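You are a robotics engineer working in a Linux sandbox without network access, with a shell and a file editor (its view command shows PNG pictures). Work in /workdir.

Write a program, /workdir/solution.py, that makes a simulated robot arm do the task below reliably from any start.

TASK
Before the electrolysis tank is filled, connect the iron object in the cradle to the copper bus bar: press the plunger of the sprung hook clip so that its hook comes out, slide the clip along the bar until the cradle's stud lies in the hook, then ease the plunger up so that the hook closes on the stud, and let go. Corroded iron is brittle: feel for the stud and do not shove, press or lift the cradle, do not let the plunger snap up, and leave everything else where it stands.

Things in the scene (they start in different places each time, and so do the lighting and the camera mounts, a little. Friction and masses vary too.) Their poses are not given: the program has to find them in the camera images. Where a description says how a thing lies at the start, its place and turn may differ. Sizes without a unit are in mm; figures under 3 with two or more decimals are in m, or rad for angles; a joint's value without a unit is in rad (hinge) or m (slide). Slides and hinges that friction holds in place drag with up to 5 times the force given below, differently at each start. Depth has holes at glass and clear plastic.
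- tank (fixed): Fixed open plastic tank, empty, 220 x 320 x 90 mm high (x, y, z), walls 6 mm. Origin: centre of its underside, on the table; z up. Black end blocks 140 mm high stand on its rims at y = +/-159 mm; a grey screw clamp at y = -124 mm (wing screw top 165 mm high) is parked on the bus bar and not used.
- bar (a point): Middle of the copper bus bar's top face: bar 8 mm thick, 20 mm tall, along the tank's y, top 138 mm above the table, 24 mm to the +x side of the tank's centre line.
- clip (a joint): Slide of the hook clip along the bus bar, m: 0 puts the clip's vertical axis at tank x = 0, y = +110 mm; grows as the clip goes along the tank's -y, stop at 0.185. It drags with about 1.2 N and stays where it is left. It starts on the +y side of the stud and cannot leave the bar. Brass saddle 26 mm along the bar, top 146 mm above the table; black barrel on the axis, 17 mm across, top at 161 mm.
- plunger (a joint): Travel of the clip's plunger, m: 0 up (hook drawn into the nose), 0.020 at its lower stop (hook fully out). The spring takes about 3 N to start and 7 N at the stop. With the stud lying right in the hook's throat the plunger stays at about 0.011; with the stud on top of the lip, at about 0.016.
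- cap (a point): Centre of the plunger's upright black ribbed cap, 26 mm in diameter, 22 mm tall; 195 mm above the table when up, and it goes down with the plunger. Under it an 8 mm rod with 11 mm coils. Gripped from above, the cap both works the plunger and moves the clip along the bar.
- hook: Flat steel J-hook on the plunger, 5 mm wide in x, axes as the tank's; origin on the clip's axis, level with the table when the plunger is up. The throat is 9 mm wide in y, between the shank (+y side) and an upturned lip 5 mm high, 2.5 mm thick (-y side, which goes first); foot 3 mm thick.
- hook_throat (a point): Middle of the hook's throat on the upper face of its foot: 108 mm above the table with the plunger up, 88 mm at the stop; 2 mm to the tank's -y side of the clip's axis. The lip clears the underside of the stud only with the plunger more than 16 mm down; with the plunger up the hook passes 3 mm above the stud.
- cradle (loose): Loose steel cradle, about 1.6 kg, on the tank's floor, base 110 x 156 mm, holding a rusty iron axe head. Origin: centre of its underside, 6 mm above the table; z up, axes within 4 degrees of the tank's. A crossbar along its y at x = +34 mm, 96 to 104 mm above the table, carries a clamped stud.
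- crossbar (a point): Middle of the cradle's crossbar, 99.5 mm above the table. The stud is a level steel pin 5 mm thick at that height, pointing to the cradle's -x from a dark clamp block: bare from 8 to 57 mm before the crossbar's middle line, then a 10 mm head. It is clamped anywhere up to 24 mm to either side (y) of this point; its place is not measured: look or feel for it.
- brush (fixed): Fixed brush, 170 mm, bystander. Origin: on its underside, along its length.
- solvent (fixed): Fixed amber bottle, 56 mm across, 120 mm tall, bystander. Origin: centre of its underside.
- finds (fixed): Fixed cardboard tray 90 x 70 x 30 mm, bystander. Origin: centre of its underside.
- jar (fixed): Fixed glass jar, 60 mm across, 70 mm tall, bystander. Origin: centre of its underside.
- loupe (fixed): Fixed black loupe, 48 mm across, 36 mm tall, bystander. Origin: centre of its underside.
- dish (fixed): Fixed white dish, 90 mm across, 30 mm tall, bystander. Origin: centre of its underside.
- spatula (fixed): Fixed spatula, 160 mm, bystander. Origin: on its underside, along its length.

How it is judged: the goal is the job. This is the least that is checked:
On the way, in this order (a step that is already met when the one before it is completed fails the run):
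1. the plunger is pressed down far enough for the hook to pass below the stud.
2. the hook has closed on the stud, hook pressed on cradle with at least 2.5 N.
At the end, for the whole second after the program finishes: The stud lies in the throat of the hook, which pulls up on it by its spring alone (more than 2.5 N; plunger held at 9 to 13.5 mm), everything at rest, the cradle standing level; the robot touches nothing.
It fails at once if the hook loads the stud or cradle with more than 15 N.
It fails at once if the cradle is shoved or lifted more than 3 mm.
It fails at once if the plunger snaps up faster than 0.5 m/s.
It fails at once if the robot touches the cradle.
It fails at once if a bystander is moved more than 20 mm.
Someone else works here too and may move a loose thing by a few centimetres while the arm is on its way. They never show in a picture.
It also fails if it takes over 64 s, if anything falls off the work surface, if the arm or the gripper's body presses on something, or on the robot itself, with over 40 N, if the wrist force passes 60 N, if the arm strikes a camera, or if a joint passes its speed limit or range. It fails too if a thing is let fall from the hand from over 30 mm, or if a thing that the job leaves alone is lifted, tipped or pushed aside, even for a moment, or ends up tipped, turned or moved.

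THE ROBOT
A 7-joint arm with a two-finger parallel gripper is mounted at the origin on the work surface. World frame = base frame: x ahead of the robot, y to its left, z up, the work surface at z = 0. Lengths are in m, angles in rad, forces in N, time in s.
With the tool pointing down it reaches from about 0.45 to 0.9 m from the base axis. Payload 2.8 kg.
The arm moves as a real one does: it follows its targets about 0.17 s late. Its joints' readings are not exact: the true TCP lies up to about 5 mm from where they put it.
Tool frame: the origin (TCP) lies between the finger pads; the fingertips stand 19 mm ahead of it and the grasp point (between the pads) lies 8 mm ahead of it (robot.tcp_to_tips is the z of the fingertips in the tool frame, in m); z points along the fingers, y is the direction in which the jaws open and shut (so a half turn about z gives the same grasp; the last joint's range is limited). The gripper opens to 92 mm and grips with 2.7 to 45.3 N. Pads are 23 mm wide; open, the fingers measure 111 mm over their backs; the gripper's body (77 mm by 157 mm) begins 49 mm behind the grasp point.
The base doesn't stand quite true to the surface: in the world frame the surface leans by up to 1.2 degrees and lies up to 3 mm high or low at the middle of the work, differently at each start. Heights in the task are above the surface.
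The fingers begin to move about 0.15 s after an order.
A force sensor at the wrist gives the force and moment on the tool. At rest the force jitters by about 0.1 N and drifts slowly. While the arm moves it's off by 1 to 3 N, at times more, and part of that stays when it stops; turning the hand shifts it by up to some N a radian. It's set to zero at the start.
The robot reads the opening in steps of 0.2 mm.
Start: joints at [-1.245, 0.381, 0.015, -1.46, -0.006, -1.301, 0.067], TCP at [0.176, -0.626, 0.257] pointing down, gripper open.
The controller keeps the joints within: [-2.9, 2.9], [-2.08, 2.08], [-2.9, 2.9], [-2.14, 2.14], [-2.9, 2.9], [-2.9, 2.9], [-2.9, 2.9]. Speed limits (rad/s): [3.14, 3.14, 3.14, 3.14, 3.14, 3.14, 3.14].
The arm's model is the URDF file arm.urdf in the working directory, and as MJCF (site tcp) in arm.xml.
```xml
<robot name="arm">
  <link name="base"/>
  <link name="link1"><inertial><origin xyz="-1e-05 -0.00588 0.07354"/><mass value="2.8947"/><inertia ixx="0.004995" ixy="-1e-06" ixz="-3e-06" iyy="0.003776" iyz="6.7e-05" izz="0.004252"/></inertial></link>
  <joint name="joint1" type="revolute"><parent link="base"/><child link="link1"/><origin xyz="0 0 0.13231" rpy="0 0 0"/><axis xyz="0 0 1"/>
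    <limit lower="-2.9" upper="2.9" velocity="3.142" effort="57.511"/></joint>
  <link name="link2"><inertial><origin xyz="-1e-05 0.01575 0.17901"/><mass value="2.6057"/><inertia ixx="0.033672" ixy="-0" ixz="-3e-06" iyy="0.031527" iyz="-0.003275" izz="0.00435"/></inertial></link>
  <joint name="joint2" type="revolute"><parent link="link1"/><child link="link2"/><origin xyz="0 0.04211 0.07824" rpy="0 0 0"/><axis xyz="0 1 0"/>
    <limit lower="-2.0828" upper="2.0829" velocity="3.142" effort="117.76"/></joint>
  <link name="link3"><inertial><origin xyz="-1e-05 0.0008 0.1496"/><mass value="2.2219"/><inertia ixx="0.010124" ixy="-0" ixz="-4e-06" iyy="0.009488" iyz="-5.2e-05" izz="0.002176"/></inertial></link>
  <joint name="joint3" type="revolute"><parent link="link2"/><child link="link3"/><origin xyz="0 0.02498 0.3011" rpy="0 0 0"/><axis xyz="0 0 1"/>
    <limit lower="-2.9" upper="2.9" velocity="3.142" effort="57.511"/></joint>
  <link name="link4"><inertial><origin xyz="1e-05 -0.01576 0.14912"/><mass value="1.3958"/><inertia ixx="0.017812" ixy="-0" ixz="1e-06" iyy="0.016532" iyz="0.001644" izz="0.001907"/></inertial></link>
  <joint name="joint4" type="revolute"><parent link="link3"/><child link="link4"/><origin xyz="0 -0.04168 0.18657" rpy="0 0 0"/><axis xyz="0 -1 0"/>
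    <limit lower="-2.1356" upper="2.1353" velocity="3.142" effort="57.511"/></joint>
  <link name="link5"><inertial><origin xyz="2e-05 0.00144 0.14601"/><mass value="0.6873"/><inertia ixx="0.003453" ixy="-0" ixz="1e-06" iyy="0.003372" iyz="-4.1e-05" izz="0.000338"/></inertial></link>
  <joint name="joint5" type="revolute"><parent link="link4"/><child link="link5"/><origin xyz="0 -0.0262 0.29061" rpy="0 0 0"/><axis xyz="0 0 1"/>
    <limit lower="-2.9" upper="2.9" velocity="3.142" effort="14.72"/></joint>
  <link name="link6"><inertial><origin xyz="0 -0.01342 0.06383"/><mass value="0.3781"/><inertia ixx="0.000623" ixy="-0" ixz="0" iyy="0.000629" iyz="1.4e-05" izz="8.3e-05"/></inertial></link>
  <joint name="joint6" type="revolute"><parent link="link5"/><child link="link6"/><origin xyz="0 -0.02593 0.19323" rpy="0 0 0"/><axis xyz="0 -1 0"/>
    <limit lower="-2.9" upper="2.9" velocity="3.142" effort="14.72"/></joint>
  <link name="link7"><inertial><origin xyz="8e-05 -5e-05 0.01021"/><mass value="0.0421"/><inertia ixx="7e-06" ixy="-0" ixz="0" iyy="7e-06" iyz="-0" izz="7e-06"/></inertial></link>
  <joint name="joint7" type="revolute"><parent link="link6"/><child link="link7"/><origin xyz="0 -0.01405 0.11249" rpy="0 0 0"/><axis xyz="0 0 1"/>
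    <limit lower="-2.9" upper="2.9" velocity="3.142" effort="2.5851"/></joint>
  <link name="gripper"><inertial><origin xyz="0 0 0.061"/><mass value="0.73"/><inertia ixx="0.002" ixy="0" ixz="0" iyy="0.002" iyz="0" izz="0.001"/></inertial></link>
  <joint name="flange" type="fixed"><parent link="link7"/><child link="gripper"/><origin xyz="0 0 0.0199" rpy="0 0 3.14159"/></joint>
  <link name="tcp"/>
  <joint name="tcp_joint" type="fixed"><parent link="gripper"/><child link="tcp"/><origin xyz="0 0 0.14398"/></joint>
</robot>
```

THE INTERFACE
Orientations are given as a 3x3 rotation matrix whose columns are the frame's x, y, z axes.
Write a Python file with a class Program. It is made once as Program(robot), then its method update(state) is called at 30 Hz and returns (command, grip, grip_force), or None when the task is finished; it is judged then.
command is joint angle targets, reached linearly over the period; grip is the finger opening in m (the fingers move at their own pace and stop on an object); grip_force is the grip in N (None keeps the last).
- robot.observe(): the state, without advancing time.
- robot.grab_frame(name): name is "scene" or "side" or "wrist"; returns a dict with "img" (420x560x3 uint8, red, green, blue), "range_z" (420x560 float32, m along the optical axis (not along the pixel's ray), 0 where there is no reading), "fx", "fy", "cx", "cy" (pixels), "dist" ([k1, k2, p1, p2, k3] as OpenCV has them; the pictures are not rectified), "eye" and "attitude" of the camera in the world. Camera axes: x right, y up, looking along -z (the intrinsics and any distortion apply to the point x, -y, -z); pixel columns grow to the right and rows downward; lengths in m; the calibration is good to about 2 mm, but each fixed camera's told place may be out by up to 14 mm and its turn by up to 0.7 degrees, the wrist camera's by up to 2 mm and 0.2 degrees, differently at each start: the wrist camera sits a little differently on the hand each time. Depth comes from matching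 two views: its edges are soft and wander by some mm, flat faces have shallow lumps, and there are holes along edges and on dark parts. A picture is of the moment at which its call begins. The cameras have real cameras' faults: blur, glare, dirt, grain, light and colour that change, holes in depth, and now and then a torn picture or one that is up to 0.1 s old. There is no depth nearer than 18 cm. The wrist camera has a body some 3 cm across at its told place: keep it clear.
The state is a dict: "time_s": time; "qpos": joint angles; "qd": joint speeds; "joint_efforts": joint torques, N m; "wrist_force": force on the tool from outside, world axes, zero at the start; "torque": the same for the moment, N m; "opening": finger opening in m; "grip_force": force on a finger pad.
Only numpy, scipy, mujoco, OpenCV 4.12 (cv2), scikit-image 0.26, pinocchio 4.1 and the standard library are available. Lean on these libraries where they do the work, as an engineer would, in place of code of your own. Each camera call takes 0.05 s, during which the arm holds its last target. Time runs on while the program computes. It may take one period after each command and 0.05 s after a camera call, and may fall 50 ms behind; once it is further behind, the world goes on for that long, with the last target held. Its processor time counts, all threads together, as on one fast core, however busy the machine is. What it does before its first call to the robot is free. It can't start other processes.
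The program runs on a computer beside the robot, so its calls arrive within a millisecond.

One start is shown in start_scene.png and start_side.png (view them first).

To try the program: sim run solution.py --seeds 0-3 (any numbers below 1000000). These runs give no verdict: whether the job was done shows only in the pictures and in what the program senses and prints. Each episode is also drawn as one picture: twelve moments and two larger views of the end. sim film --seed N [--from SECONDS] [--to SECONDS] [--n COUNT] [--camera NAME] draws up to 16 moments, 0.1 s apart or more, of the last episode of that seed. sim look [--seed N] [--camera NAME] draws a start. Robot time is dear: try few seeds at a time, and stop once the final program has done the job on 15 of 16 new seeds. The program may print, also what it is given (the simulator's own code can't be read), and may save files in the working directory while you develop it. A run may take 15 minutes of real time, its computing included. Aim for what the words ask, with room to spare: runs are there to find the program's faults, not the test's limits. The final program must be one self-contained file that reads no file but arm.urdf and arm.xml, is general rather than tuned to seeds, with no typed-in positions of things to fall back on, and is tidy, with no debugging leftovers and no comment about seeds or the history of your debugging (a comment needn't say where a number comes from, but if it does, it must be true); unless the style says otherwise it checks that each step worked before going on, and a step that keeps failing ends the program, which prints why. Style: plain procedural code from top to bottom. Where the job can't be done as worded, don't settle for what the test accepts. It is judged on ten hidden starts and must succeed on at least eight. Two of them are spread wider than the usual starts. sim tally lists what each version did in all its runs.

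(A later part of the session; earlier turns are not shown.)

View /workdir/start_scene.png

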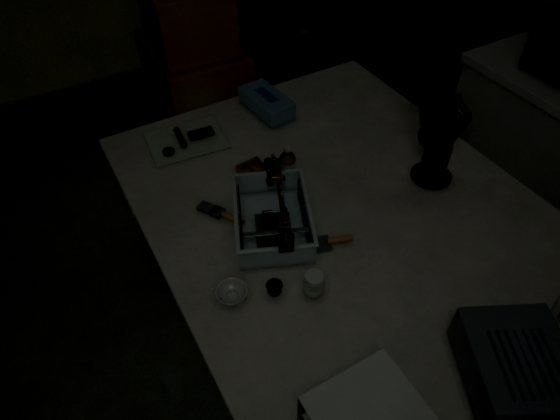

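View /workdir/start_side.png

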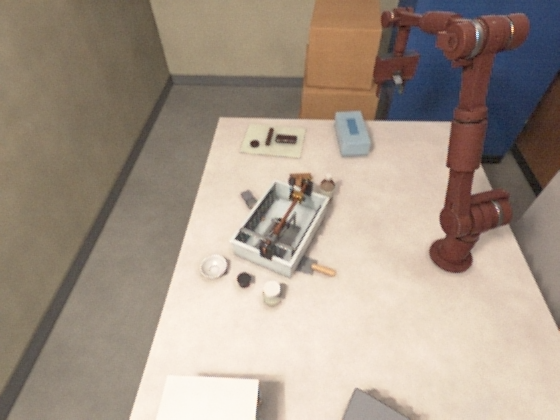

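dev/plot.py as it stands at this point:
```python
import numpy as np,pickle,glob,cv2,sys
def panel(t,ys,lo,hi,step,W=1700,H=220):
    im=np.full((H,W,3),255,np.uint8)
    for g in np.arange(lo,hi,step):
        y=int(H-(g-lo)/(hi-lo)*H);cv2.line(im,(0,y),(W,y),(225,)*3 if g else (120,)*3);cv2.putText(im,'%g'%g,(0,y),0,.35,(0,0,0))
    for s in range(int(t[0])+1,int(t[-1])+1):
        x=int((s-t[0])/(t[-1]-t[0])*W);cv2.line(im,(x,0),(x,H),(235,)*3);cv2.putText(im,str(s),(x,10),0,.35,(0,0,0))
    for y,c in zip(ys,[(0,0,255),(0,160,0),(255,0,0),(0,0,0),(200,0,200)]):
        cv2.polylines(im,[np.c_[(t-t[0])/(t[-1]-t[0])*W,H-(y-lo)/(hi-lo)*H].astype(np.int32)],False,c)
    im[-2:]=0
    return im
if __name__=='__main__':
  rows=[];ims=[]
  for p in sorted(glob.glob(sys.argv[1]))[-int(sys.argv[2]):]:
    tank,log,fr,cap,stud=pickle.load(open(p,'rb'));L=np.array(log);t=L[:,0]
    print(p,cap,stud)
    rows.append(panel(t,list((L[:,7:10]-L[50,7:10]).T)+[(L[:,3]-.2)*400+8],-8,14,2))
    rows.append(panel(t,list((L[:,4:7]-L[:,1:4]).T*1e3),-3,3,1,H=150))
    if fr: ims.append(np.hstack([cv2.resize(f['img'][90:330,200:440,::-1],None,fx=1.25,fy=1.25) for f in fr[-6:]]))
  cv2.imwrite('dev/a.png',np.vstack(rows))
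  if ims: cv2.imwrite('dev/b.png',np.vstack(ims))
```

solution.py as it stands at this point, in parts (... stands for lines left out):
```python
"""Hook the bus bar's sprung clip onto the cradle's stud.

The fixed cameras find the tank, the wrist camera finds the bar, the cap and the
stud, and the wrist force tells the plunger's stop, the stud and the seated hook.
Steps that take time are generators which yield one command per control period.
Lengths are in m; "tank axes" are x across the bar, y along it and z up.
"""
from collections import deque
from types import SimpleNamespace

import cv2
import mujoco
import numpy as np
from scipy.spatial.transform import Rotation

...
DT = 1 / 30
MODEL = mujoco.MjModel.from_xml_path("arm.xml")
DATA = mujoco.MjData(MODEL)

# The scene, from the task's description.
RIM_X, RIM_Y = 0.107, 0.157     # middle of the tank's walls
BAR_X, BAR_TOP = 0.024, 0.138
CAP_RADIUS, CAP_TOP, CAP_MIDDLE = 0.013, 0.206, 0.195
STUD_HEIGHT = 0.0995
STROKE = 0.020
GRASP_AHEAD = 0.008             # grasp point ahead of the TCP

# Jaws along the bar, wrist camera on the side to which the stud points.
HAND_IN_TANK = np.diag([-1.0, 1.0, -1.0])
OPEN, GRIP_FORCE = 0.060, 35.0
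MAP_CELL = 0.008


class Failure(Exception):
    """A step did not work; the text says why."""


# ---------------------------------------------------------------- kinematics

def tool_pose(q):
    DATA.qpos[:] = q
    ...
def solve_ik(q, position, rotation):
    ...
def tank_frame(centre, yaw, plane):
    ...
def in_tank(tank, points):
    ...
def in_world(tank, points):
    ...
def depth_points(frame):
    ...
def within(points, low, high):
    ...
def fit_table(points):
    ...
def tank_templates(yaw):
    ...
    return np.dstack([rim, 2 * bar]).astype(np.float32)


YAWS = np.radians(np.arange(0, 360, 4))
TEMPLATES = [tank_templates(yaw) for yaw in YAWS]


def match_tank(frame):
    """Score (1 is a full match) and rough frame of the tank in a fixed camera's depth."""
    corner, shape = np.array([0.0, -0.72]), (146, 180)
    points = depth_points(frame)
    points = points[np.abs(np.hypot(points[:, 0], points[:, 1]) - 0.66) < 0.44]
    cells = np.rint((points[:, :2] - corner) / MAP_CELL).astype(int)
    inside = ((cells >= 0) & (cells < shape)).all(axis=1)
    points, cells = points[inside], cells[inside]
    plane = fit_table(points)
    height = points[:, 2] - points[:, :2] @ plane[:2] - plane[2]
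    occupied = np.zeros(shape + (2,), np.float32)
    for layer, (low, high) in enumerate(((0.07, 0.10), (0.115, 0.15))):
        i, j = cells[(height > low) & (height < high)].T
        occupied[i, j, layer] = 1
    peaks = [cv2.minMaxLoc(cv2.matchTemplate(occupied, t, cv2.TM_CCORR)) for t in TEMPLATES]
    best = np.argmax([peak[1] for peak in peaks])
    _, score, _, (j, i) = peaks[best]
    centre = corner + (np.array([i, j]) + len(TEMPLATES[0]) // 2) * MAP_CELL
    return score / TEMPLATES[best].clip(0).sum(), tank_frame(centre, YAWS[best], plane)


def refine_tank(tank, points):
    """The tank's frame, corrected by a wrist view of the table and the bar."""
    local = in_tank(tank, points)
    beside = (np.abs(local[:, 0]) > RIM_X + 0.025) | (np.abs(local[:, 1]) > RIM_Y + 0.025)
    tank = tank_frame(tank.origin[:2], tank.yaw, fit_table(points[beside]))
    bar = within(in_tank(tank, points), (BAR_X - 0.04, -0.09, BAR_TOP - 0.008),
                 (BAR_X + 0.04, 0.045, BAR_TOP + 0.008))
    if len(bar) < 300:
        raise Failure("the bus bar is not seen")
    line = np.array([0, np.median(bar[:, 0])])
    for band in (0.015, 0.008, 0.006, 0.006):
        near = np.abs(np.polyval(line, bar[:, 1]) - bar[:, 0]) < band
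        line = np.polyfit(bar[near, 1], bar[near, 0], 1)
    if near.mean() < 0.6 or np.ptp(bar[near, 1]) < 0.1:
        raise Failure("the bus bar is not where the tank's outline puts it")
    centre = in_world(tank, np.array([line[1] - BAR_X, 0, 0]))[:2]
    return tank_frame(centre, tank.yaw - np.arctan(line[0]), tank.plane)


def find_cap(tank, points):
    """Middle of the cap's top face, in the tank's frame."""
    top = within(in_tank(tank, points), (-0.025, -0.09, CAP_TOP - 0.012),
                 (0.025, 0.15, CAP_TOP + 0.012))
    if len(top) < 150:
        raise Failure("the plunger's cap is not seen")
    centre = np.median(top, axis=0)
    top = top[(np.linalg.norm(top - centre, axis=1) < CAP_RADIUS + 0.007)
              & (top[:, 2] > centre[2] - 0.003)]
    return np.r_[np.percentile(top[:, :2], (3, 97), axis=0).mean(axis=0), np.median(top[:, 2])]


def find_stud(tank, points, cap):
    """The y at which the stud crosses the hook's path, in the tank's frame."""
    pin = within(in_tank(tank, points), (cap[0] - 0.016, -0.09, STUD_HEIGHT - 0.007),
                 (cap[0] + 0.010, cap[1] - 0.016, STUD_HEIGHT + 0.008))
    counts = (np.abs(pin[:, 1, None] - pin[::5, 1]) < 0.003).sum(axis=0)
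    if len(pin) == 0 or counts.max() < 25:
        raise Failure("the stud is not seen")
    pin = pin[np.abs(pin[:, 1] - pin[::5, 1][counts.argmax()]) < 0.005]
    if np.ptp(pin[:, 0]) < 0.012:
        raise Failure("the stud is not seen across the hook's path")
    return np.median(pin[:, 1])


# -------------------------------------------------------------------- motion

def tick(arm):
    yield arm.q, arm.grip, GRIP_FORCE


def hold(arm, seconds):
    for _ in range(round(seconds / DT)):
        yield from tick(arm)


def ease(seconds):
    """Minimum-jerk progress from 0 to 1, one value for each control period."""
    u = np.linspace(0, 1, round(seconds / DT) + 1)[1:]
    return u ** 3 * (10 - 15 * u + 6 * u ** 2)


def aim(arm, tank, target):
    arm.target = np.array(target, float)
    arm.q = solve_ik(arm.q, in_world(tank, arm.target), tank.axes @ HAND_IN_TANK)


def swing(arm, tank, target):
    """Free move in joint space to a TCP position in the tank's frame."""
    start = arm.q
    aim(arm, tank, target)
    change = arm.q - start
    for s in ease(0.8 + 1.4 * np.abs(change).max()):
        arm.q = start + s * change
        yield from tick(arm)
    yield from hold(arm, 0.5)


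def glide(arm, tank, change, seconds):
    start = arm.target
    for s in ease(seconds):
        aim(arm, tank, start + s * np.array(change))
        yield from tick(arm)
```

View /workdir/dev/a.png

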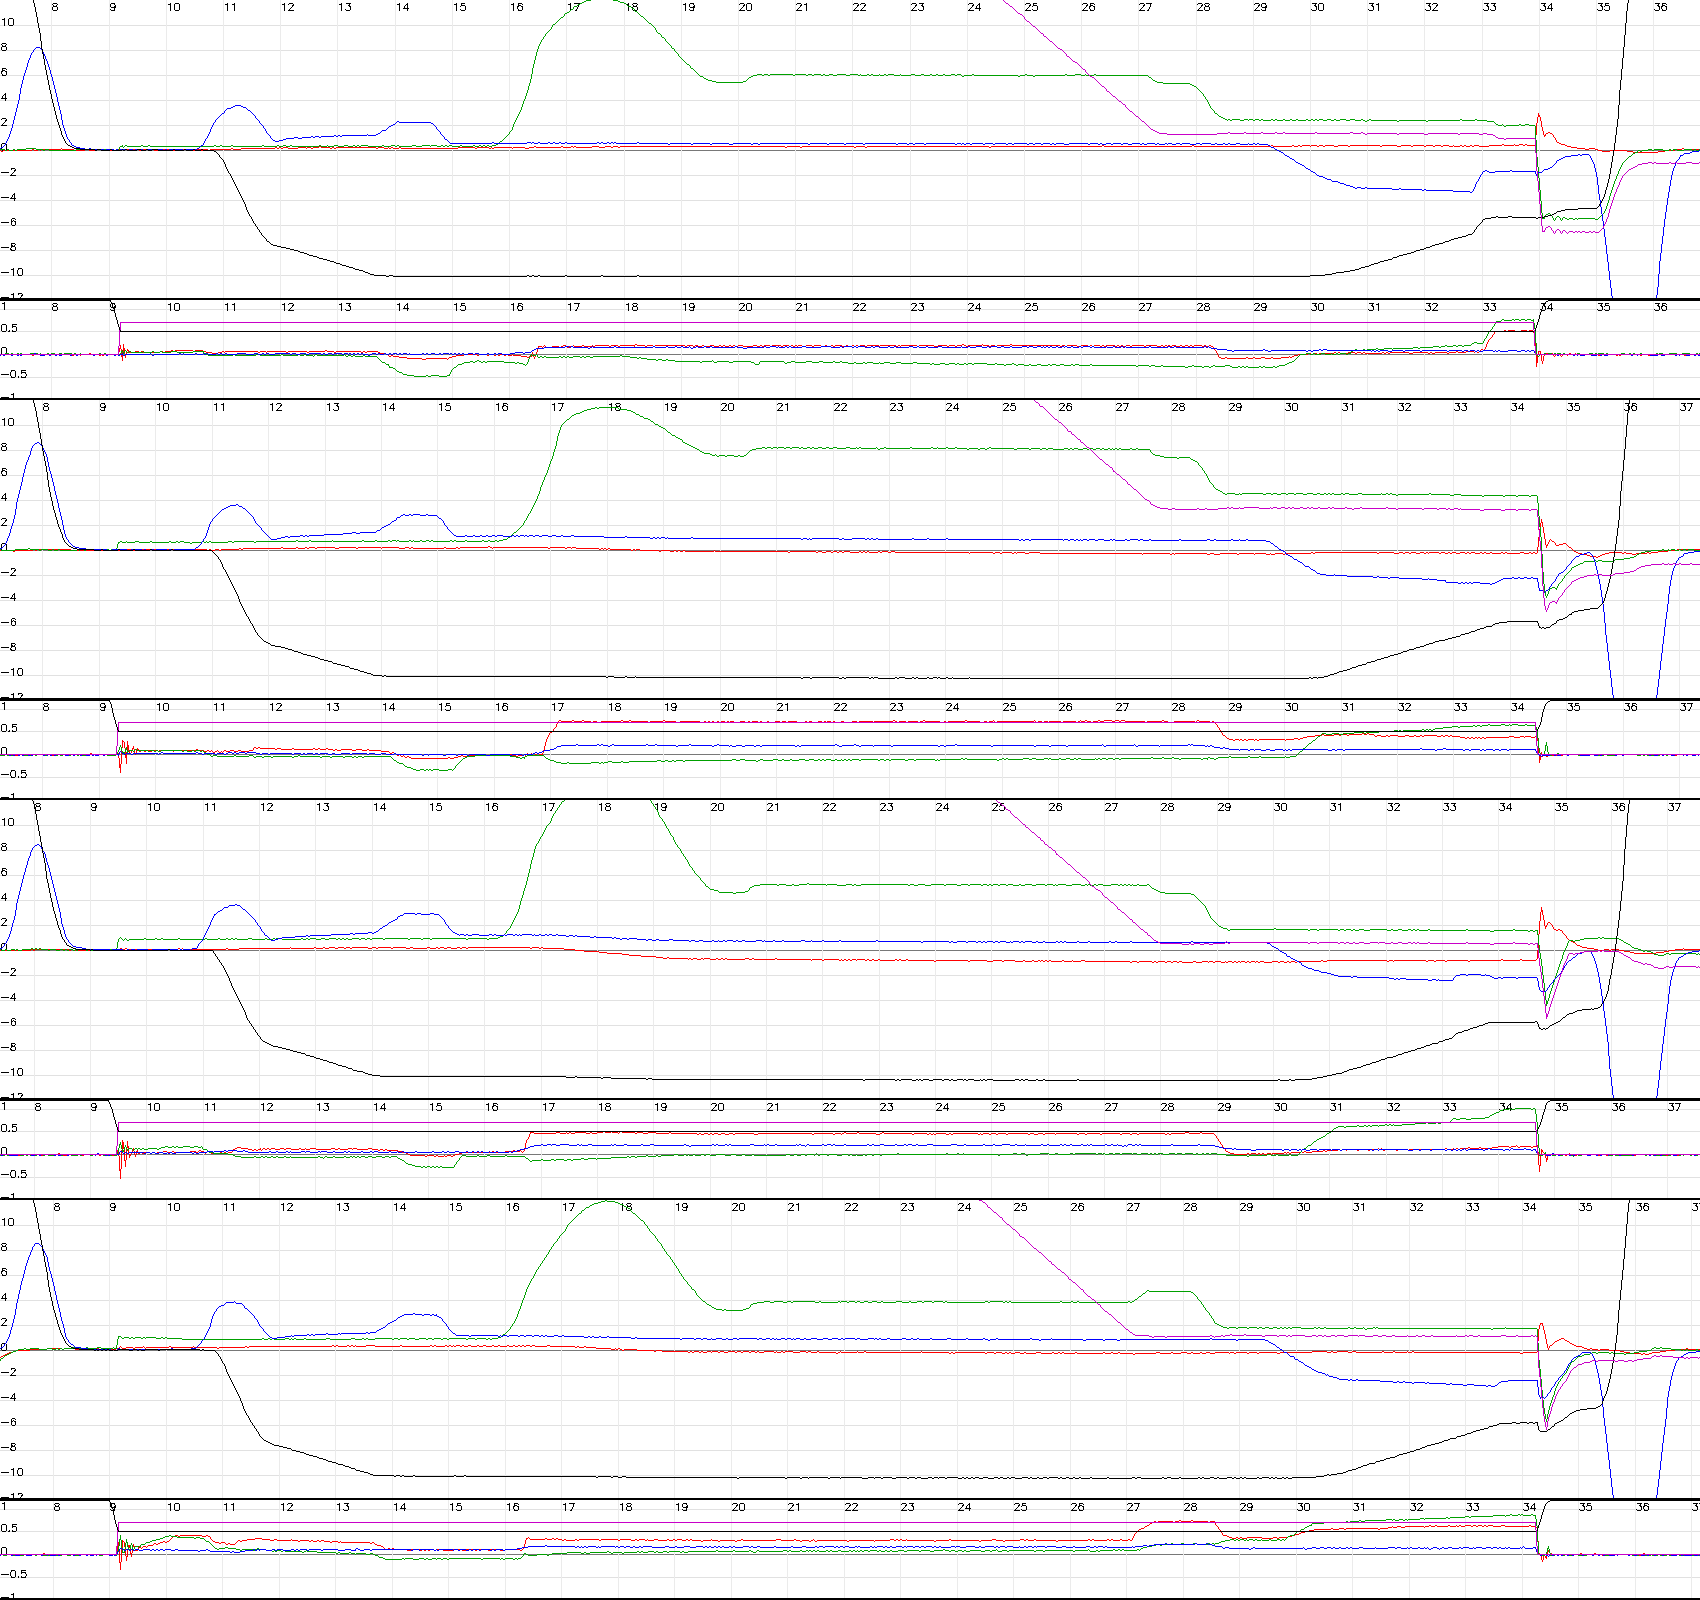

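```bash
cd /workdir; python3 - <<'E'
s=open('solution.py').read()
s=s[:s.index('# -------------------------------------------------------------------- motion')]
a=s.index('def match_tank');b=s.index('def refine_tank')
s=s[:a]+'''def match_tank(points):
    """For each yaw the best score (1 is a full match) and centre, and the table's plane."""
    corner, shape = np.array([0.0, -0.72]), (146, 180)
    points = points[np.abs(np.hypot(points[:, 0], points[:, 1]) - 0.66) < 0.44]
    cells = np.rint((points[:, :2] - corner) / MAP_CELL).astype(int)
    inside = ((cells >= 0) & (cells < shape)).all(axis=1)
    points, cells = points[inside], cells[inside]
    plane = fit_table(points)
    height = points[:, 2] - points[:, :2] @ plane[:2] - plane[2]
    occupied = np.zeros(shape + (2,), np.float32)
    for layer, (low, high) in enumerate(((0.07, 0.10), (0.115, 0.15))):
        i, j = cells[(height > low) & (height < high)].T
        occupied[i, j, layer] = 1
    scores, centres = [], []
    for template in TEMPLATES:
        _, peak, _, (j, i) = cv2.minMaxLoc(cv2.matchTemplate(occupied, template, cv2.TM_CCORR))
        scores.append(peak / template.clip(0).sum())
        centres.append(corner + (np.array([i, j]) + len(template) // 2) * MAP_CELL)
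    return np.array(scores), np.array(centres), plane


def find_tank(robot):
    """Rough frame of the tank from the fixed cameras."""
    matches = []
    for camera in ("scene", "side"):
        with suppress(Failure):
            matches.append(match_tank(depth_points(robot.grab_frame(camera))))
    if not matches:
        raise Failure("the fixed cameras do not see the table")
    best = sum(scores for scores, _, _ in matches).argmax()
    scores, centres, plane = max(matches, key=lambda match: match[0][best])
    if scores[best] < 0.35:
        raise Failure("the fixed cameras do not see the tank")
    return tank_frame(centres[best], YAWS[best], plane)


def wrist_points(robot):
    """Depth points of two wrist pictures, which fill some of each other's holes."""
    return np.vstack([depth_points(robot.grab_frame("wrist")) for _ in range(2)])


'''+s[b:]
s=s.replace("from types import","from contextlib import suppress\nfrom types import")
s=s.replace('''def find_stud(tank, points, cap):
    """The y at which the stud crosses the hook's path, in the tank's frame."""
    pin = within(in_tank(tank, points), (cap[0] - 0.016, -0.09, STUD_HEIGHT - 0.007),
                 (cap[0] + 0.010, cap[1] - 0.016, STUD_HEIGHT + 0.008))''','''def find_stud(tank, points, clip_y):
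    """The y at which the stud crosses the hook's path ahead of the clip."""
    pin = within(in_tank(tank, points), (-0.015, -0.095, STUD_HEIGHT - 0.007),
                 (0.013, clip_y - 0.016, STUD_HEIGHT + 0.008))''')
s=s.replace('''STROKE = 0.020
''','''STROKE = 0.020
LIP_CLEAR = 0.018               # plunger travel at which the lip safely passes the stud
SEATED = (0.009, 0.0135)        # plunger travel with the stud in the throat
THROAT_PLAY = 0.002             # from the stud touching the shank to mid-throat
''')
s=s.replace('''MAP_CELL = 0.008
''','''MAP_CELL = 0.008
CREEP = 0.004                   # m/s, wherever a contact is expected
TRIES = 3
LAST_RETRY = 42.0               # s; a later try would not finish in time
''')
s+='''# -------------------------------------------------------------------- motion

def position(arm):
    """Measured TCP in the tank's frame; under load it lags its target by several mm."""
    return in_tank(arm.tank, tool_pose(arm.state["qpos"])[0])


def force(arm):
    """Smoothed outside force on the hand, in tank axes."""
    return (np.mean(arm.forces, axis=0) - arm.force_zero) @ arm.tank.axes


def plunger_travel(arm):
    return arm.plunger_up - position(arm)[2]


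def aim(arm, target):
    arm.target = np.array(target, float)
    arm.q = solve_ik(arm.q, in_world(arm.tank, arm.target), arm.tank.axes @ HAND_IN_TANK)


def hold(seconds):
    for _ in range(round(seconds / DT)):
        yield


def ease(seconds):
    """Minimum-jerk progress from 0 to 1, one value for each control period."""
    u = np.linspace(0, 1, round(seconds / DT) + 1)[1:]
    return u ** 3 * (10 - 15 * u + 6 * u ** 2)


def swing(arm, target):
    """Free move in joint space to a TCP position in the tank's frame."""
    start = arm.q
    aim(arm, target)
    change = arm.q - start
    for s in ease(0.8 + 1.4 * np.abs(change).max()):
        arm.q = start + s * change
        yield
    yield from hold(0.5)


def glide(arm, target, seconds):
    """Straight free move, which stops if the hand meets something."""
    start, start_force = arm.target, force(arm)
    for s in ease(seconds):
        if np.linalg.norm(force(arm) - start_force) > 10:
            raise Failure("the hand met something on its way")
        aim(arm, start + s * (target - start))
        yield


def zero_force(arm):
    samples = []
    for _ in range(10):
        samples.append(arm.state["wrist_force"])
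        yield
    arm.force_zero = np.mean(samples, axis=0)


def drive(arm, velocity, give):
    """One period at a velocity, giving way to the force along the axes marked in give."""
    load = force(arm)
    load -= load.clip(-0.4, 0.4)
    giving = (np.array(give) * (0.0006, 0.0016, 0.0006) * load).clip(-0.006, 0.006)
    aim(arm, arm.target + (velocity + giving) * DT)
    yield


def unload(arm, give):
    """Let the arm's stored load out, so that the hand does not spring."""
    calm = 0
    for _ in range(round(2.5 / DT)):
        calm = calm + 1 if np.abs(force(arm) * give).max() < 0.8 else 0
        if calm >= 6:
            return
        yield from drive(arm, (0, 0, 0), give)


# --------------------------------------------------------------------- steps

def retry(arm, step):
    """Run a step until it works, and pass on its last failure if it never does."""
    for tries_left in reversed(range(TRIES)):
        try:
            return (yield from step(arm))
        except Failure as failure:
            if not tries_left or arm.state["time_s"] > LAST_RETRY:
                raise
            print(f"Trying again: {failure}.")


def look_at_cap(arm, y):
    """Take the wrist camera over a cap near y and return the depth points."""
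    yield from swing(arm, (0.03, y, 0.31))
    return wrist_points(arm.robot)


def survey(arm):
    """Find the tank, the cap and the stud."""
    arm.tank = find_tank(arm.robot)
    yield from swing(arm, (0.02, 0.02, 0.33))
    wide = wrist_points(arm.robot)
    arm.tank = refine_tank(arm.tank, wide)
    close = yield from look_at_cap(arm, find_cap(arm.tank, wide)[1])
    arm.cap = find_cap(arm.tank, close)
    arm.stud_y = find_stud(arm.tank, np.vstack([wide, close]), arm.cap[1])


def grip_cap(arm):
    """Grip the cap from above, a little over its middle."""
    height = arm.cap[2] - CAP_TOP + CAP_MIDDLE + GRASP_AHEAD + 0.002
    grasp = np.array([0, arm.cap[1], height])
    above = grasp + (0, 0, 0.035)
    yield from swing(arm, above)
    try:
        yield from glide(arm, grasp, 1.1)
        yield from hold(0.4)
        yield from zero_force(arm)
        for s in ease(0.8):
            arm.grip = OPEN + s * (0.018 - OPEN)
            yield
        yield from hold(0.4)
        if abs(arm.state["opening"] - 2 * CAP_RADIUS) > 0.004 or arm.state["grip_force"] < 10:
            raise Failure("the fingers did not close on the cap")
    except Failure:
        arm.grip = OPEN
        yield from hold(0.7)
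        yield from swing(arm, above)
        arm.cap = find_cap(arm.tank, (yield from look_at_cap(arm, arm.cap[1])))
        raise
    arm.plunger_up = position(arm)[2]


def press_plunger(arm):
    """Press until the lower stop is felt: a rise well over the spring's force."""
    while force(arm)[2] < 9.5:
        if arm.plunger_up - arm.target[2] > STROKE + 0.008:
            raise Failure("the plunger's stop was not felt")
        speed = 0.014 if plunger_travel(arm) < STROKE - 0.006 else CREEP
        yield from drive(arm, (0, 0, -speed), (1, 0, 0))
    yield from hold(0.3)
    if plunger_travel(arm) < LIP_CLEAR:
        raise Failure(f"the plunger stuck at {plunger_travel(arm) * 1000:.1f} mm")


def slide_forward(arm, goal):
    """Slide the pressed clip towards -y, slowing as it nears the stud.

    Returns True as soon as the force rises over the clip's own drag, False at the goal.
    """
    start = position(arm)[1]
    drag = deque(maxlen=45)
    speed = 0.0
    while (y := position(arm)[1]) > goal:
        push = force(arm)[1]
        if len(drag) >= 10 and push > np.median(drag) + 1.2 + 50 * speed:
            return True
        if push > 10 or y - arm.target[1] > 0.03:
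            raise Failure("the clip does not slide")
        if plunger_travel(arm) < LIP_CLEAR:
            raise Failure("the plunger rose during the slide")
        if y < start - 0.001:
            drag.append(push)
        wanted = min(0.035, max(1.2 * (y - arm.stud_y - 0.012), CREEP))
        speed = min(wanted, speed + 0.05 * DT)
        yield from drive(arm, (0, -speed, 0), (1, 0, 0))
    return False


def slide_back(arm, goal):
    """Slide the clip towards +y until it passes the goal, then take the load off it."""
    while (y := position(arm)[1]) < goal:
        if force(arm)[1] < -10 or arm.target[1] - y > 0.03:
            raise Failure("the clip does not slide back")
        speed = 0.012 if force(arm)[1] > 0.5 or goal - y > 0.005 else CREEP
        yield from drive(arm, (0, speed, 0), (1, 0, 0))
    yield from unload(arm, (1, 1, 0))


def look_at_stud(arm):
    """Bring the stud's place up to date if it can be seen: the cradle is loose."""
    with suppress(Failure):
        arm.stud_y = find_stud(arm.tank, wrist_points(arm.robot), position(arm)[1])


def feel_for_stud(arm):
    """Slide until the shank touches the stud, then bring the stud to mid-throat."""
    if position(arm)[1] < arm.stud_y + 0.016:
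        yield from slide_back(arm, arm.stud_y + 0.018)
    look_at_stud(arm)
    touched = yield from slide_forward(arm, arm.stud_y + 0.026)
    if not touched:
        yield from hold(0.4)
        look_at_stud(arm)
        touched = yield from slide_forward(arm, arm.stud_y - 0.007)
    contact = position(arm)[1]
    if not touched:
        raise Failure("the stud was not felt where it was seen")
    yield from slide_back(arm, contact + THROAT_PLAY - 0.0007)
    if contact > arm.stud_y + 0.006:
        raise Failure("the clip met something short of the stud")


def ease_plunger_up(arm):
    """Raise the cap until the stud or the top stop takes over the spring's force."""
    while force(arm)[2] > 2.0 and arm.target[2] < arm.plunger_up + 0.005:
        speed = CREEP if plunger_travel(arm) > SEATED[0] - 0.002 else 2 * CREEP
        yield from drive(arm, (0, 0, speed), (1, 1, 0))
    yield from unload(arm, (1, 1, 1))


def check_seated(travel):
    if not SEATED[0] < travel < SEATED[1]:
        raise Failure(f"the plunger rests at {travel * 1000:.1f} mm, "
                      "so the stud is not in the hook's throat")


def hook_stud(arm):
    yield from press_plunger(arm)
    yield from feel_for_stud(arm)
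    yield from ease_plunger_up(arm)
    check_seated(plunger_travel(arm))


def let_go(arm):
    arm.grip = OPEN
    yield from hold(0.8)
    if arm.state["opening"] < OPEN - 0.01:
        raise Failure("the fingers did not open")
    yield from glide(arm, arm.target + (0, 0, 0.05), 1.0)


def inspect(arm):
    """See that the cap stays down by itself, held by the stud."""
    points = yield from look_at_cap(arm, arm.target[1])
    travel = arm.cap[2] - find_cap(arm.tank, points, np.mean(SEATED))[2]
    check_seated(travel)
    print(f"Done: the hook holds the stud, with the plunger at {travel * 1000:.1f} mm.")


def job(arm):
    try:
        yield from retry(arm, survey)
        yield from retry(arm, grip_cap)
        try:
            yield from retry(arm, hook_stud)
        except Failure:
            yield from ease_plunger_up(arm)
            yield from let_go(arm)
            raise
        yield from let_go(arm)
        yield from retry(arm, inspect)
    except Failure as failure:
        print(f"Stopped: {failure}.")


class Program:
    def __init__(self, robot):
        state = robot.observe()
        self.arm = SimpleNamespace(robot=robot, state=state, q=np.array(state["qpos"]), grip=OPEN,
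                                   forces=deque(maxlen=3), force_zero=np.zeros(3))
        self.steps = job(self.arm)

    def update(self, state):
        self.arm.state = state
        self.arm.forces.append(state["wrist_force"])
        try:
            next(self.steps)
        except StopIteration:
            return None
        return self.arm.q, self.arm.grip, GRIP_FORCE
'''
s=s.replace('''def find_cap(tank, points):
    """Middle of the cap's top face, in the tank's frame."""
    top = within(in_tank(tank, points), (-0.025, -0.09, CAP_TOP - 0.012),
                 (0.025, 0.15, CAP_TOP + 0.012))''','''def find_cap(tank, points, travel=0.0):
    """Middle of the cap's top face in the tank's frame, near a given plunger travel."""
    top = within(in_tank(tank, points), (-0.025, -0.095, CAP_TOP - travel - 0.012),
                 (0.025, 0.15, CAP_TOP + 0.012))''')
s=s.replace("Steps that take time are generators which yield one command per control period.","Steps that take time are generators: each yield lets one control period pass.")
open('solution.py','w').write(s)
E
cat > dev/logged.py <<'E'
exec(open('/workdir/solution.py').read())
import pickle,time
_P=Program
_sb=slide_back
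def slide_back(arm,goal):
    y0=position(arm)[1];f=force(arm)
    yield from _sb(arm,goal)
    print('contact-stud %.1f  fy %.1f backed %.1f'%((y0-arm.stud_y)*1e3,f[1],(position(arm)[1]-y0)*1e3))
_lg=let_go
def let_go(arm):
    print('release travel %.1f y-stud %.1f'%(plunger_travel(arm)*1e3,(position(arm)[1]-arm.stud_y)*1e3),force(arm).round(1))
    arm.fr.append(arm.robot.grab_frame('wrist'))
    yield from _lg(arm)
_ls=look_at_stud
def look_at_stud(arm):
    y=arm.stud_y;_ls(arm);print('stud %.1f -> %.1f'%(y*1e3,arm.stud_y*1e3),'UNSEEN' if y==arm.stud_y else '',end='; ')
    arm.fr.append(arm.robot.grab_frame('wrist'))
_in=inspect
def inspect(arm):
    yield from _in(arm)
    arm.fr.append(arm.robot.grab_frame('wrist'))
    P=wrist_points(arm.robot);c=find_cap(arm.tank,P,.011)
    pin=within(in_tank(arm.tank,P),(-.03,c[1]-.012,.094),(-.014,c[1]+.012,.108))
    print('tank',arm.tank.origin.round(3),round(np.degrees(arm.tank.yaw)),'cap0',(arm.cap*1e3).round(1),'final cap-stud %.1f, stud tip moved %.1f'%((c[1]-arm.stud_y)*1e3,(np.median(pin[:,1])-arm.stud_y)*1e3))
class Program(_P):
    def update(s,st):
        a=s.arm
        if not hasattr(a,'log'): a.log=[];a.fr=[]
        out=_P.update(s,st)
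        if hasattr(a,'stud_y') and a.force_zero.any(): a.log.append(np.r_[st['time_s'],a.target,position(a),(st['wrist_force']-a.force_zero)@a.tank.axes,st['torque']@a.tank.axes,st['opening'],st['grip_force']])
        if out is None and a.log: pickle.dump((a.tank,a.log,a.fr,a.cap,a.stud_y),open('/workdir/dev/p3_%d.pkl'%time.time_ns(),'wb'))
        return out
E
cat > dev/plot3.py <<'E'
from plot import *
rows=[];ims=[]
for p in sorted(glob.glob(sys.argv[1]))[-int(sys.argv[2]):]:
    tank,log,fr,cap,stud=pickle.load(open(p,'rb'));L=np.array(log);t=L[:,0]
    rows.append(panel(t,list(L[:,7:10].T),-8,14,2,H=200))
    rows.append(panel(t,list((L[:,4:7]-L[:,1:4]).T*1e3)+[(L[:,6]-L[0,6])*500,(L[:,5]-stud)*1e3],-12,12,2,H=200))
    ims.append(np.hstack([cv2.resize(f['img'][90:330,200:440,::-1],None,fx=1.25,fy=1.25) for f in fr[-3:]]))
cv2.imwrite('dev/a.png',np.vstack(rows))
E
sim run dev/logged.py --seeds 0-3; python3 dev/plot3.py 'dev/p3_*' 4
```

View /workdir/dev/a.png

```text
seed 0: ran (38.91 s, 1.11 s of it while the program computed)
  peaks (forces smoothed over 0.04 s; joint_speed as a share of its limit): {'wrist_N': 16.55, 'joint_speed': 0.31}
  printed:
    stud -1.4 -> 0.3 ; stud 0.3 -> -0.2 ; contact-stud -1.2  fy 7.4 backed 1.5
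    release travel 11.1 y-stud 0.2 [2.8 0.3 0.1]
    Done: the hook holds the stud, with the plunger at 11.1 mm.
    tank [0.544 0.059 0.003] 194 cap0 [  1.2  73.2 205.3] final cap-stud -1.1, stud tip moved -1.2
seed 1: ran (38.25 s, 1.22 s of it while the program computed)
  peaks (forces smoothed over 0.04 s; joint_speed as a share of its limit): {'wrist_N': 17.07, 'joint_speed': 0.29}
  printed:
    stud -56.1 -> -54.8 ; stud -54.8 -> -56.0 ; contact-stud 1.2  fy 4.4 backed 1.7
    release travel 11.2 y-stud 4.2 [2.  1.  3.2]
    Done: the hook holds the stud, with the plunger at 10.9 mm.
    tank [ 0.576  0.008 -0.001] 206 cap0 [  2.   80.4 205.7] final cap-stud 1.4, stud tip moved 0.1
seed 2: ran (36.7 s, 1.17 s of it while the program computed)
  peaks (forces smoothed over 0.04 s; joint_speed as a share of its limit): {'wrist_N': 16.6, 'joint_speed': 0.3}
  printed:
    stud -20.9 -> -20.6 ; stud -20.6 -> -20.4 ; contact-stud -0.4  fy 3.8 backed 1.8
    release travel 10.8 y-stud 1.3 [ 1.6  0.5 -0.1]
    Done: the hook holds the stud, with the plunger at 10.8 mm.
    tank [ 0.522  0.001 -0.005] 185 cap0 [ -0.4  90.1 206.8] final cap-stud 0.2, stud tip moved -0.2
seed 3: ran (38.82 s, 1.05 s of it while the program computed)
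  peaks (forces smoothed over 0.04 s; joint_speed as a share of its limit): {'wrist_N': 16.74, 'joint_speed': 0.31}
  printed:
    stud -55.0 -> -53.8 ; stud -53.8 -> -54.3 ; contact-stud -0.3  fy 5.2 backed 1.6
    release travel 11.4 y-stud 1.3 [ 4.5  0.2 -0.8]
    Done: the hook holds the stud, with the plunger at 11.3 mm.
    tank [ 0.555  0.032 -0.004] 188 cap0 [  1.1  98.7 206.1] final cap-stud -0.0, stud tip moved -1.7
seed 0 drawn, picture: /workdir/pics/film_20_0.png
seed 1 drawn, picture: /workdir/pics/film_20_1.png
seed 2 drawn, picture: /workdir/pics/film_20_2.png
seed 3 drawn, picture: /workdir/pics/film_20_3.png
4 run
```

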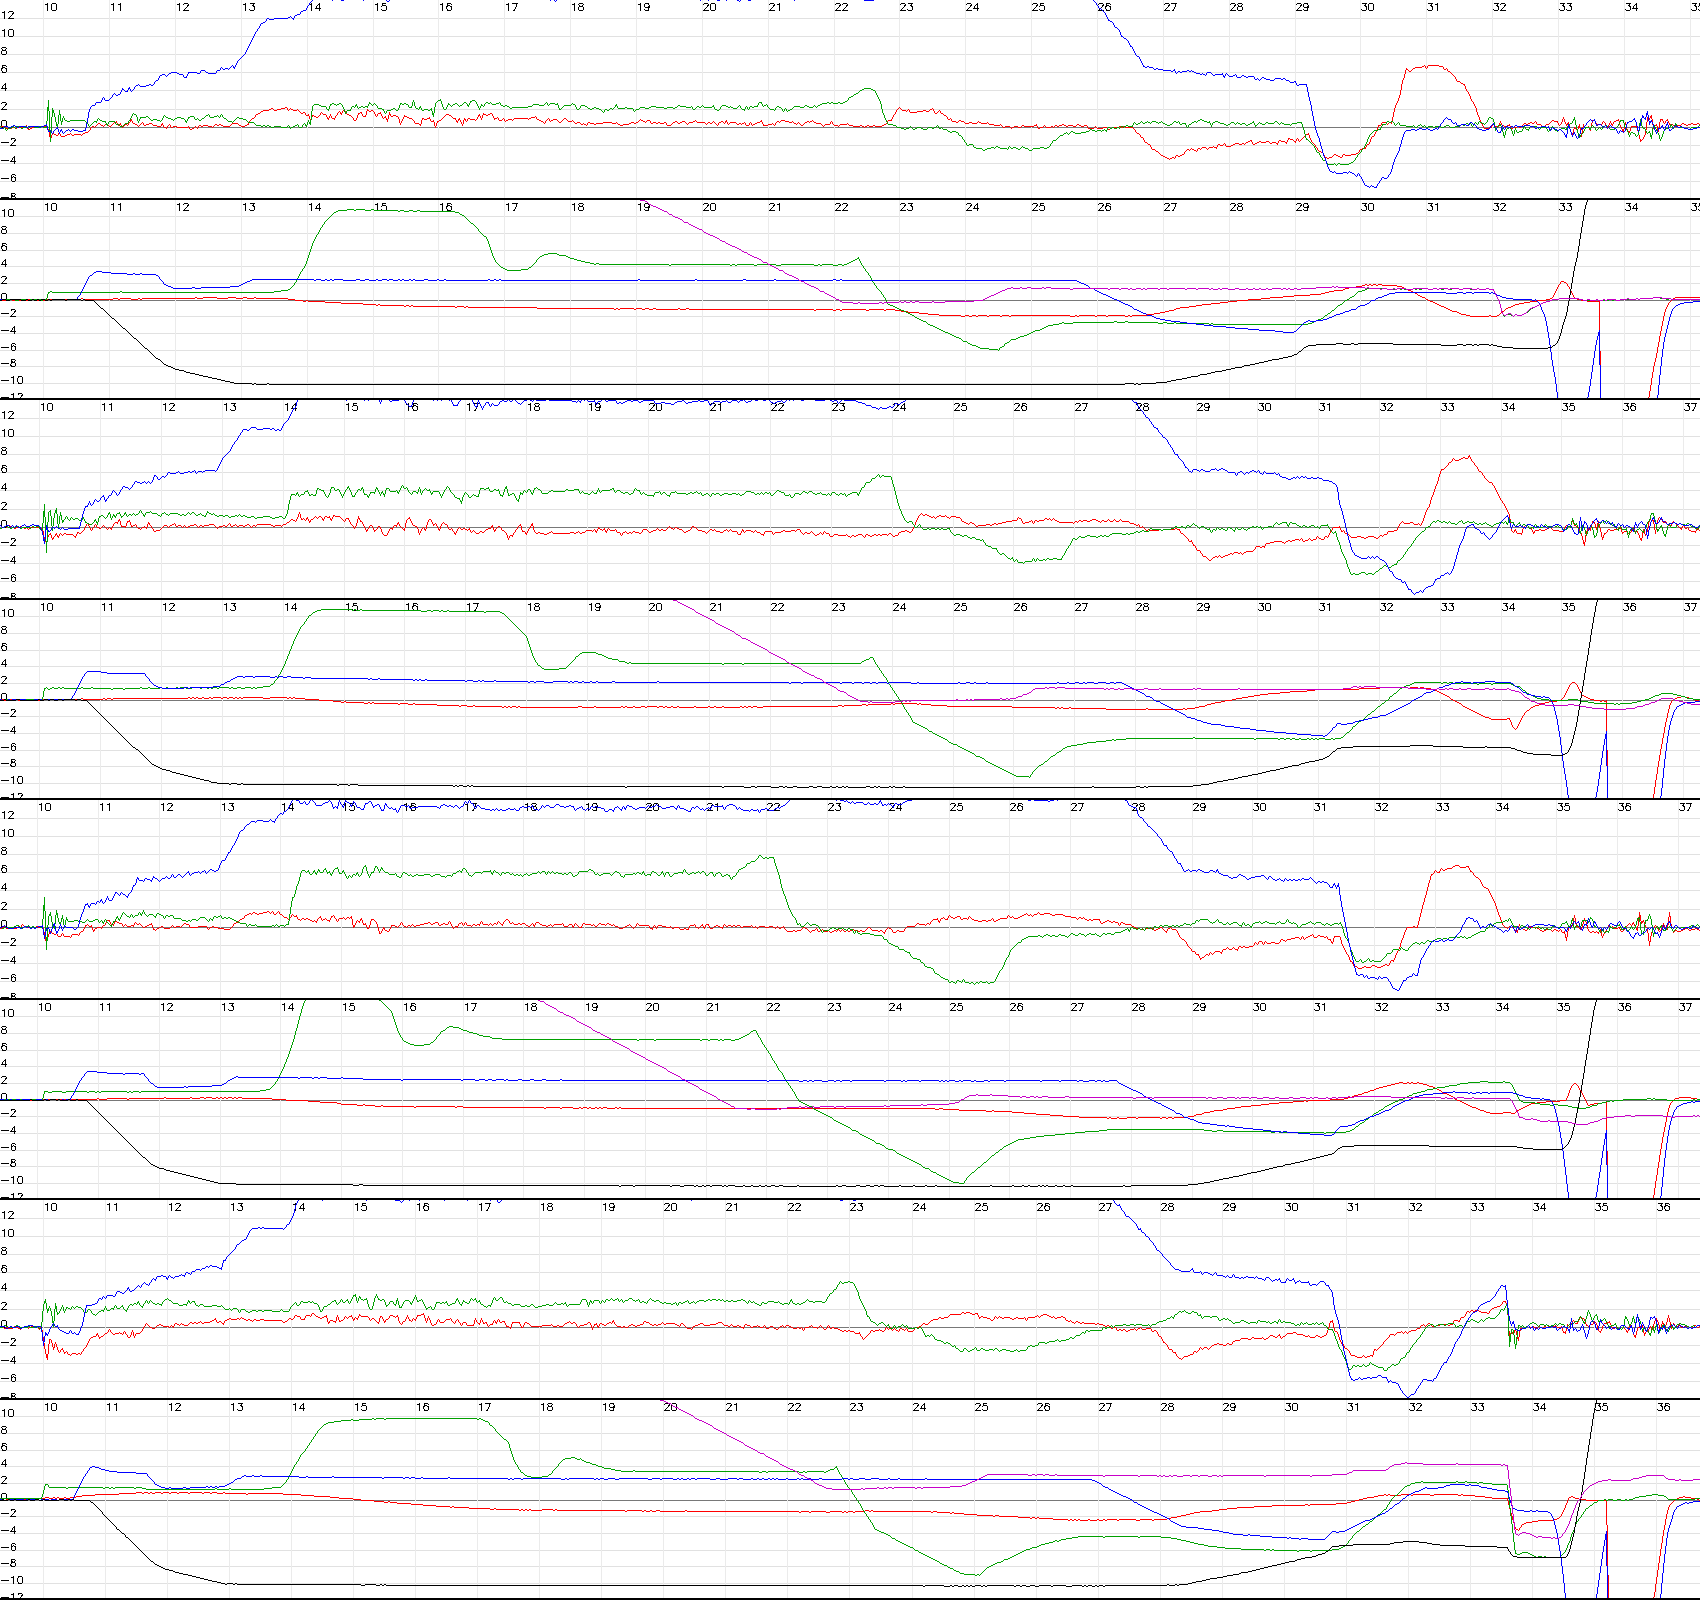

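```bash
cd /workdir; cat > dev/t3.py <<'E'
import numpy as np,pickle,glob
np.set_printoptions(precision=2,suppress=True,linewidth=200)
for p in sorted(glob.glob('dev/p3_*'))[:2]+sorted(glob.glob('dev/p2_*'))[:1]:
    tank,log,fr,cap,stud=pickle.load(open(p,'rb'));L=np.array(log)
    k=0 if 'p3' in p else 50
    F=L[:,7:10]-(0 if k==0 else L[40:55,7:10].mean(0))
    i=np.where((F[:,2]<2)&(L[:,0]>25))[0][0]
    print(p)
    for j in range(i-14,i+14): print('%.2f'%L[j,0],'trav %.2f'%((L[k,6]-L[j,6])*1e3),'err',(L[j,4:7]-L[j,1:4])*1e3,'F',F[j],'|F| %.2f'%np.linalg.norm(F[j]))
E
python3 dev/t3.py
```

```text
dev/p3_1799217673095645869.pkl
28.80 trav 13.93 err [ 0.36 -3.   -3.79] F [-1.58  0.55  5.25] |F| 5.52
28.83 trav 13.85 err [ 0.39 -2.95 -3.85] F [-1.6   0.34  5.37] |F| 5.61
28.87 trav 13.71 err [ 0.42 -2.97 -3.84] F [-1.77  0.35  5.17] |F| 5.48
28.90 trav 13.61 err [ 0.41 -2.93 -3.87] F [-1.19  0.3   5.18] |F| 5.32
28.93 trav 13.50 err [ 0.43 -2.98 -3.89] F [-1.3   0.24  4.94] |F| 5.11
28.97 trav 13.41 err [ 0.47 -2.97 -3.93] F [-1.37  0.37  4.89] |F| 5.09
29.00 trav 13.13 err [ 0.5  -2.95 -3.79] F [-1.65  0.42  5.01] |F| 5.29
29.03 trav 12.80 err [ 0.5  -2.99 -3.59] F [-1.24  0.5   4.61] |F| 4.80
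29.07 trav 12.39 err [ 0.5  -2.98 -3.32] F [-1.54  0.57  4.67] |F| 4.95
29.10 trav 12.00 err [ 0.53 -2.96 -3.06] F [-1.36  0.49  4.68] |F| 4.90
29.13 trav 11.64 err [ 0.55 -2.93 -2.84] F [-1.16 -0.11  4.69] |F| 4.83
29.17 trav 11.24 err [ 0.51 -2.89 -2.57] F [-0.75 -1.31  4.72] |F| 4.96
29.20 trav 10.94 err [ 0.51 -2.83 -2.4 ] F [-0.7  -1.47  3.65] |F| 3.99
29.23 trav 10.97 err [ 0.62 -2.79 -2.56] F [-1.31 -1.69  2.71] |F| 3.45
29.27 trav 10.87 err [ 0.6  -2.71 -2.6 ] F [-1.66 -1.86  1.49] |F| 2.90
29.30 trav 10.83 err [ 0.62 -2.63 -2.58] F [-1.89 -2.1   0.38] |F| 2.86
29.33 trav 10.75 err [ 0.62 -2.48 -2.5 ] F [-2.25 -2.66 -0.45] |F| 3.51
29.37 trav 10.72 err [ 0.71 -2.37 -2.47] F [-2.68 -2.84 -1.3 ] |F| 4.12
29.40 trav 10.69 err [ 0.75 -2.22 -2.42] F [-2.83 -3.35 -2.17] |F| 4.89
29.43 trav 10.64 err [ 0.78 -2.07 -2.34] F [-2.89 -3.61 -3.  ] |F| 5.51
29.47 trav 10.64 err [ 0.87 -1.89 -2.29] F [-3.28 -3.56 -3.58] |F| 6.01
29.50 trav 10.63 err [ 0.91 -1.7  -2.21] F [-3.44 -4.05 -4.23] |F| 6.79
29.53 trav 10.58 err [ 0.98 -1.48 -2.09] F [-3.31 -4.07 -4.81] |F| 7.12
29.57 trav 10.58 err [ 1.04 -1.26 -2.  ] F [-3.17 -4.15 -5.01] |F| 7.23
29.60 trav 10.59 err [ 1.1  -1.13 -1.92] F [-2.99 -3.99 -4.82] |F| 6.93
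29.63 trav 10.56 err [ 1.12 -0.85 -1.8 ] F [-3.08 -4.16 -5.1 ] |F| 7.26
29.67 trav 10.55 err [ 1.16 -0.7  -1.7 ] F [-3.17 -3.99 -5.05] |F| 7.18
29.70 trav 10.51 err [ 1.19 -0.5  -1.56] F [-3.27 -4.15 -5.09] |F| 7.34
dev/p3_1799217676350994810.pkl
30.92 trav 14.67 err [ 1.17 -4.69 -4.24] F [-1.39  0.17  5.32] |F| 5.50
30.95 trav 14.58 err [ 1.21 -4.65 -4.28] F [-1.29 -0.04  5.36] |F| 5.52
30.98 trav 14.42 err [ 1.21 -4.69 -4.26] F [-1.07  0.09  5.44] |F| 5.55
31.02 trav 14.30 err [ 1.21 -4.66 -4.27] F [-1.2  -0.14  5.32] |F| 5.45
31.05 trav 14.21 err [ 1.23 -4.66 -4.32] F [-1.33  0.22  5.38] |F| 5.54
31.08 trav 14.12 err [ 1.25 -4.65 -4.36] F [-1.39  0.22  5.17] |F| 5.35
31.12 trav 13.89 err [ 1.26 -4.7  -4.27] F [-1.07  0.25  5.09] |F| 5.21
31.15 trav 13.57 err [ 1.25 -4.68 -4.08] F [-1.17  0.25  5.19] |F| 5.33
31.18 trav 13.22 err [ 1.27 -4.71 -3.86] F [-0.79 -0.12  5.08] |F| 5.15
31.22 trav 12.85 err [ 1.28 -4.65 -3.62] F [-0.38 -0.49  5.05] |F| 5.09
31.25 trav 12.44 err [ 1.25 -4.69 -3.35] F [-0.   -0.71  4.86] |F| 4.91
31.28 trav 12.10 err [ 1.25 -4.66 -3.14] F [ 0.   -0.46  4.72] |F| 4.74
31.32 trav 11.69 err [ 1.24 -4.61 -2.86] F [ 0.01 -1.21  4.39] |F| 4.55
31.35 trav 11.55 err [ 1.22 -4.56 -2.86] F [ 0.08 -1.69  2.63] |F| 3.12
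31.38 trav 11.51 err [ 1.24 -4.47 -2.95] F [-0.41 -2.6   1.93] |F| 3.26
31.42 trav 11.46 err [ 1.22 -4.35 -2.93] F [-0.31 -3.01  1.16] |F| 3.24
31.45 trav 11.40 err [ 1.23 -4.12 -2.88] F [-0.71 -3.4   0.23] |F| 3.48
31.48 trav 11.38 err [ 1.26 -3.94 -2.86] F [-0.74 -4.2  -0.78] |F| 4.34
31.52 trav 11.35 err [ 1.27 -3.76 -2.83] F [-0.94 -4.76 -1.55] |F| 5.09
31.55 trav 11.32 err [ 1.28 -3.52 -2.78] F [-1.1  -5.19 -2.33] |F| 5.79
31.58 trav 11.24 err [ 1.28 -3.21 -2.66] F [-1.08 -5.09 -2.75] |F| 5.88
31.62 trav 11.24 err [ 1.31 -3.   -2.62] F [-1.09 -5.16 -3.12] |F| 6.13
31.65 trav 11.22 err [ 1.29 -2.82 -2.54] F [-0.97 -5.19 -3.2 ] |F| 6.18
31.68 trav 11.22 err [ 1.33 -2.61 -2.48] F [-1.03 -5.1  -3.35] |F| 6.18
31.72 trav 11.25 err [ 1.36 -2.42 -2.45] F [-1.07 -4.99 -3.43] |F| 6.15
31.75 trav 11.21 err [ 1.34 -2.21 -2.36] F [-1.21 -4.98 -3.38] |F| 6.14
31.78 trav 11.25 err [ 1.37 -2.01 -2.33] F [-1.16 -5.16 -3.4 ] |F| 6.28
31.82 trav 11.24 err [ 1.37 -1.8  -2.27] F [-1.02 -5.05 -3.25] |F| 6.09
dev/p2_1799217394718318989.pkl
32.66 trav 13.89 err [ 0.32  2.35 -3.36] F [-0.86  1.19  5.09] |F| 5.29
32.69 trav 13.78 err [ 0.33  2.4  -3.35] F [-0.77  1.08  4.9 ] |F| 5.08
32.73 trav 13.68 err [ 0.31  2.39 -3.35] F [-0.64  0.97  5.21] |F| 5.33
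32.76 trav 13.55 err [ 0.3   2.35 -3.32] F [-0.66  1.1   5.09] |F| 5.25
32.79 trav 13.49 err [ 0.34  2.38 -3.36] F [-0.94  1.07  4.94] |F| 5.14
32.83 trav 13.33 err [ 0.32  2.35 -3.3 ] F [-1.    0.93  4.79] |F| 4.98
32.86 trav 13.05 err [ 0.35  2.38 -3.12] F [-0.99  0.88  4.81] |F| 4.99
32.89 trav 12.65 err [ 0.32  2.4  -2.82] F [-0.71  1.07  4.53] |F| 4.71
32.92 trav 12.24 err [ 0.33  2.37 -2.51] F [-1.09  1.47  4.81] |F| 5.15
32.96 trav 11.89 err [ 0.3   2.33 -2.26] F [-0.77  1.11  4.49] |F| 4.69
32.99 trav 11.52 err [ 0.31  2.33 -1.99] F [-1.08  1.5   4.58] |F| 4.94
33.02 trav 11.18 err [ 0.32  2.35 -1.75] F [-1.09  1.21  4.59] |F| 4.87
33.06 trav 10.99 err [ 0.32  2.36 -1.66] F [-1.72  1.62  3.02] |F| 3.83
33.09 trav 10.94 err [ 0.3   2.29 -1.71] F [-2.08  1.9   2.24] |F| 3.60
33.12 trav 10.90 err [ 0.33  2.29 -1.77] F [-2.39  2.73  1.2 ] |F| 3.82
33.16 trav 10.87 err [ 0.36  2.29 -1.83] F [-2.88  3.11  0.49] |F| 4.27
33.19 trav 10.80 err [ 0.33  2.24 -1.77] F [-3.56  3.3  -0.45] |F| 4.87
33.23 trav 10.77 err [ 0.38  2.15 -1.74] F [-3.5   3.63 -1.44] |F| 5.25
33.26 trav 10.71 err [ 0.36  2.08 -1.68] F [-3.81  3.49 -1.46] |F| 5.37
33.29 trav 10.74 err [ 0.38  1.98 -1.71] F [-3.84  3.64 -1.82] |F| 5.60
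33.33 trav 10.72 err [ 0.37  1.94 -1.69] F [-3.85  3.59 -1.96] |F| 5.62
33.36 trav 10.79 err [ 0.42  2.01 -1.76] F [-3.94  3.58 -2.01] |F| 5.68
33.39 trav 10.73 err [ 0.38  1.92 -1.7 ] F [-4.04  3.51 -1.79] |F| 5.65
33.42 trav 10.74 err [ 0.39  1.95 -1.71] F [-4.09  3.6  -2.06] |F| 5.82
33.46 trav 10.72 err [ 0.37  1.97 -1.69] F [-3.95  3.49 -1.9 ] |F| 5.60
33.49 trav 10.70 err [ 0.36  1.95 -1.67] F [-3.97  3.56 -2.02] |F| 5.70
33.52 trav 10.72 err [ 0.39  1.95 -1.69] F [-3.89  3.58 -2.02] |F| 5.66
33.56 trav 10.76 err [ 0.4   1.95 -1.73] F [-4.21  3.57 -2.04] |F| 5.89
```

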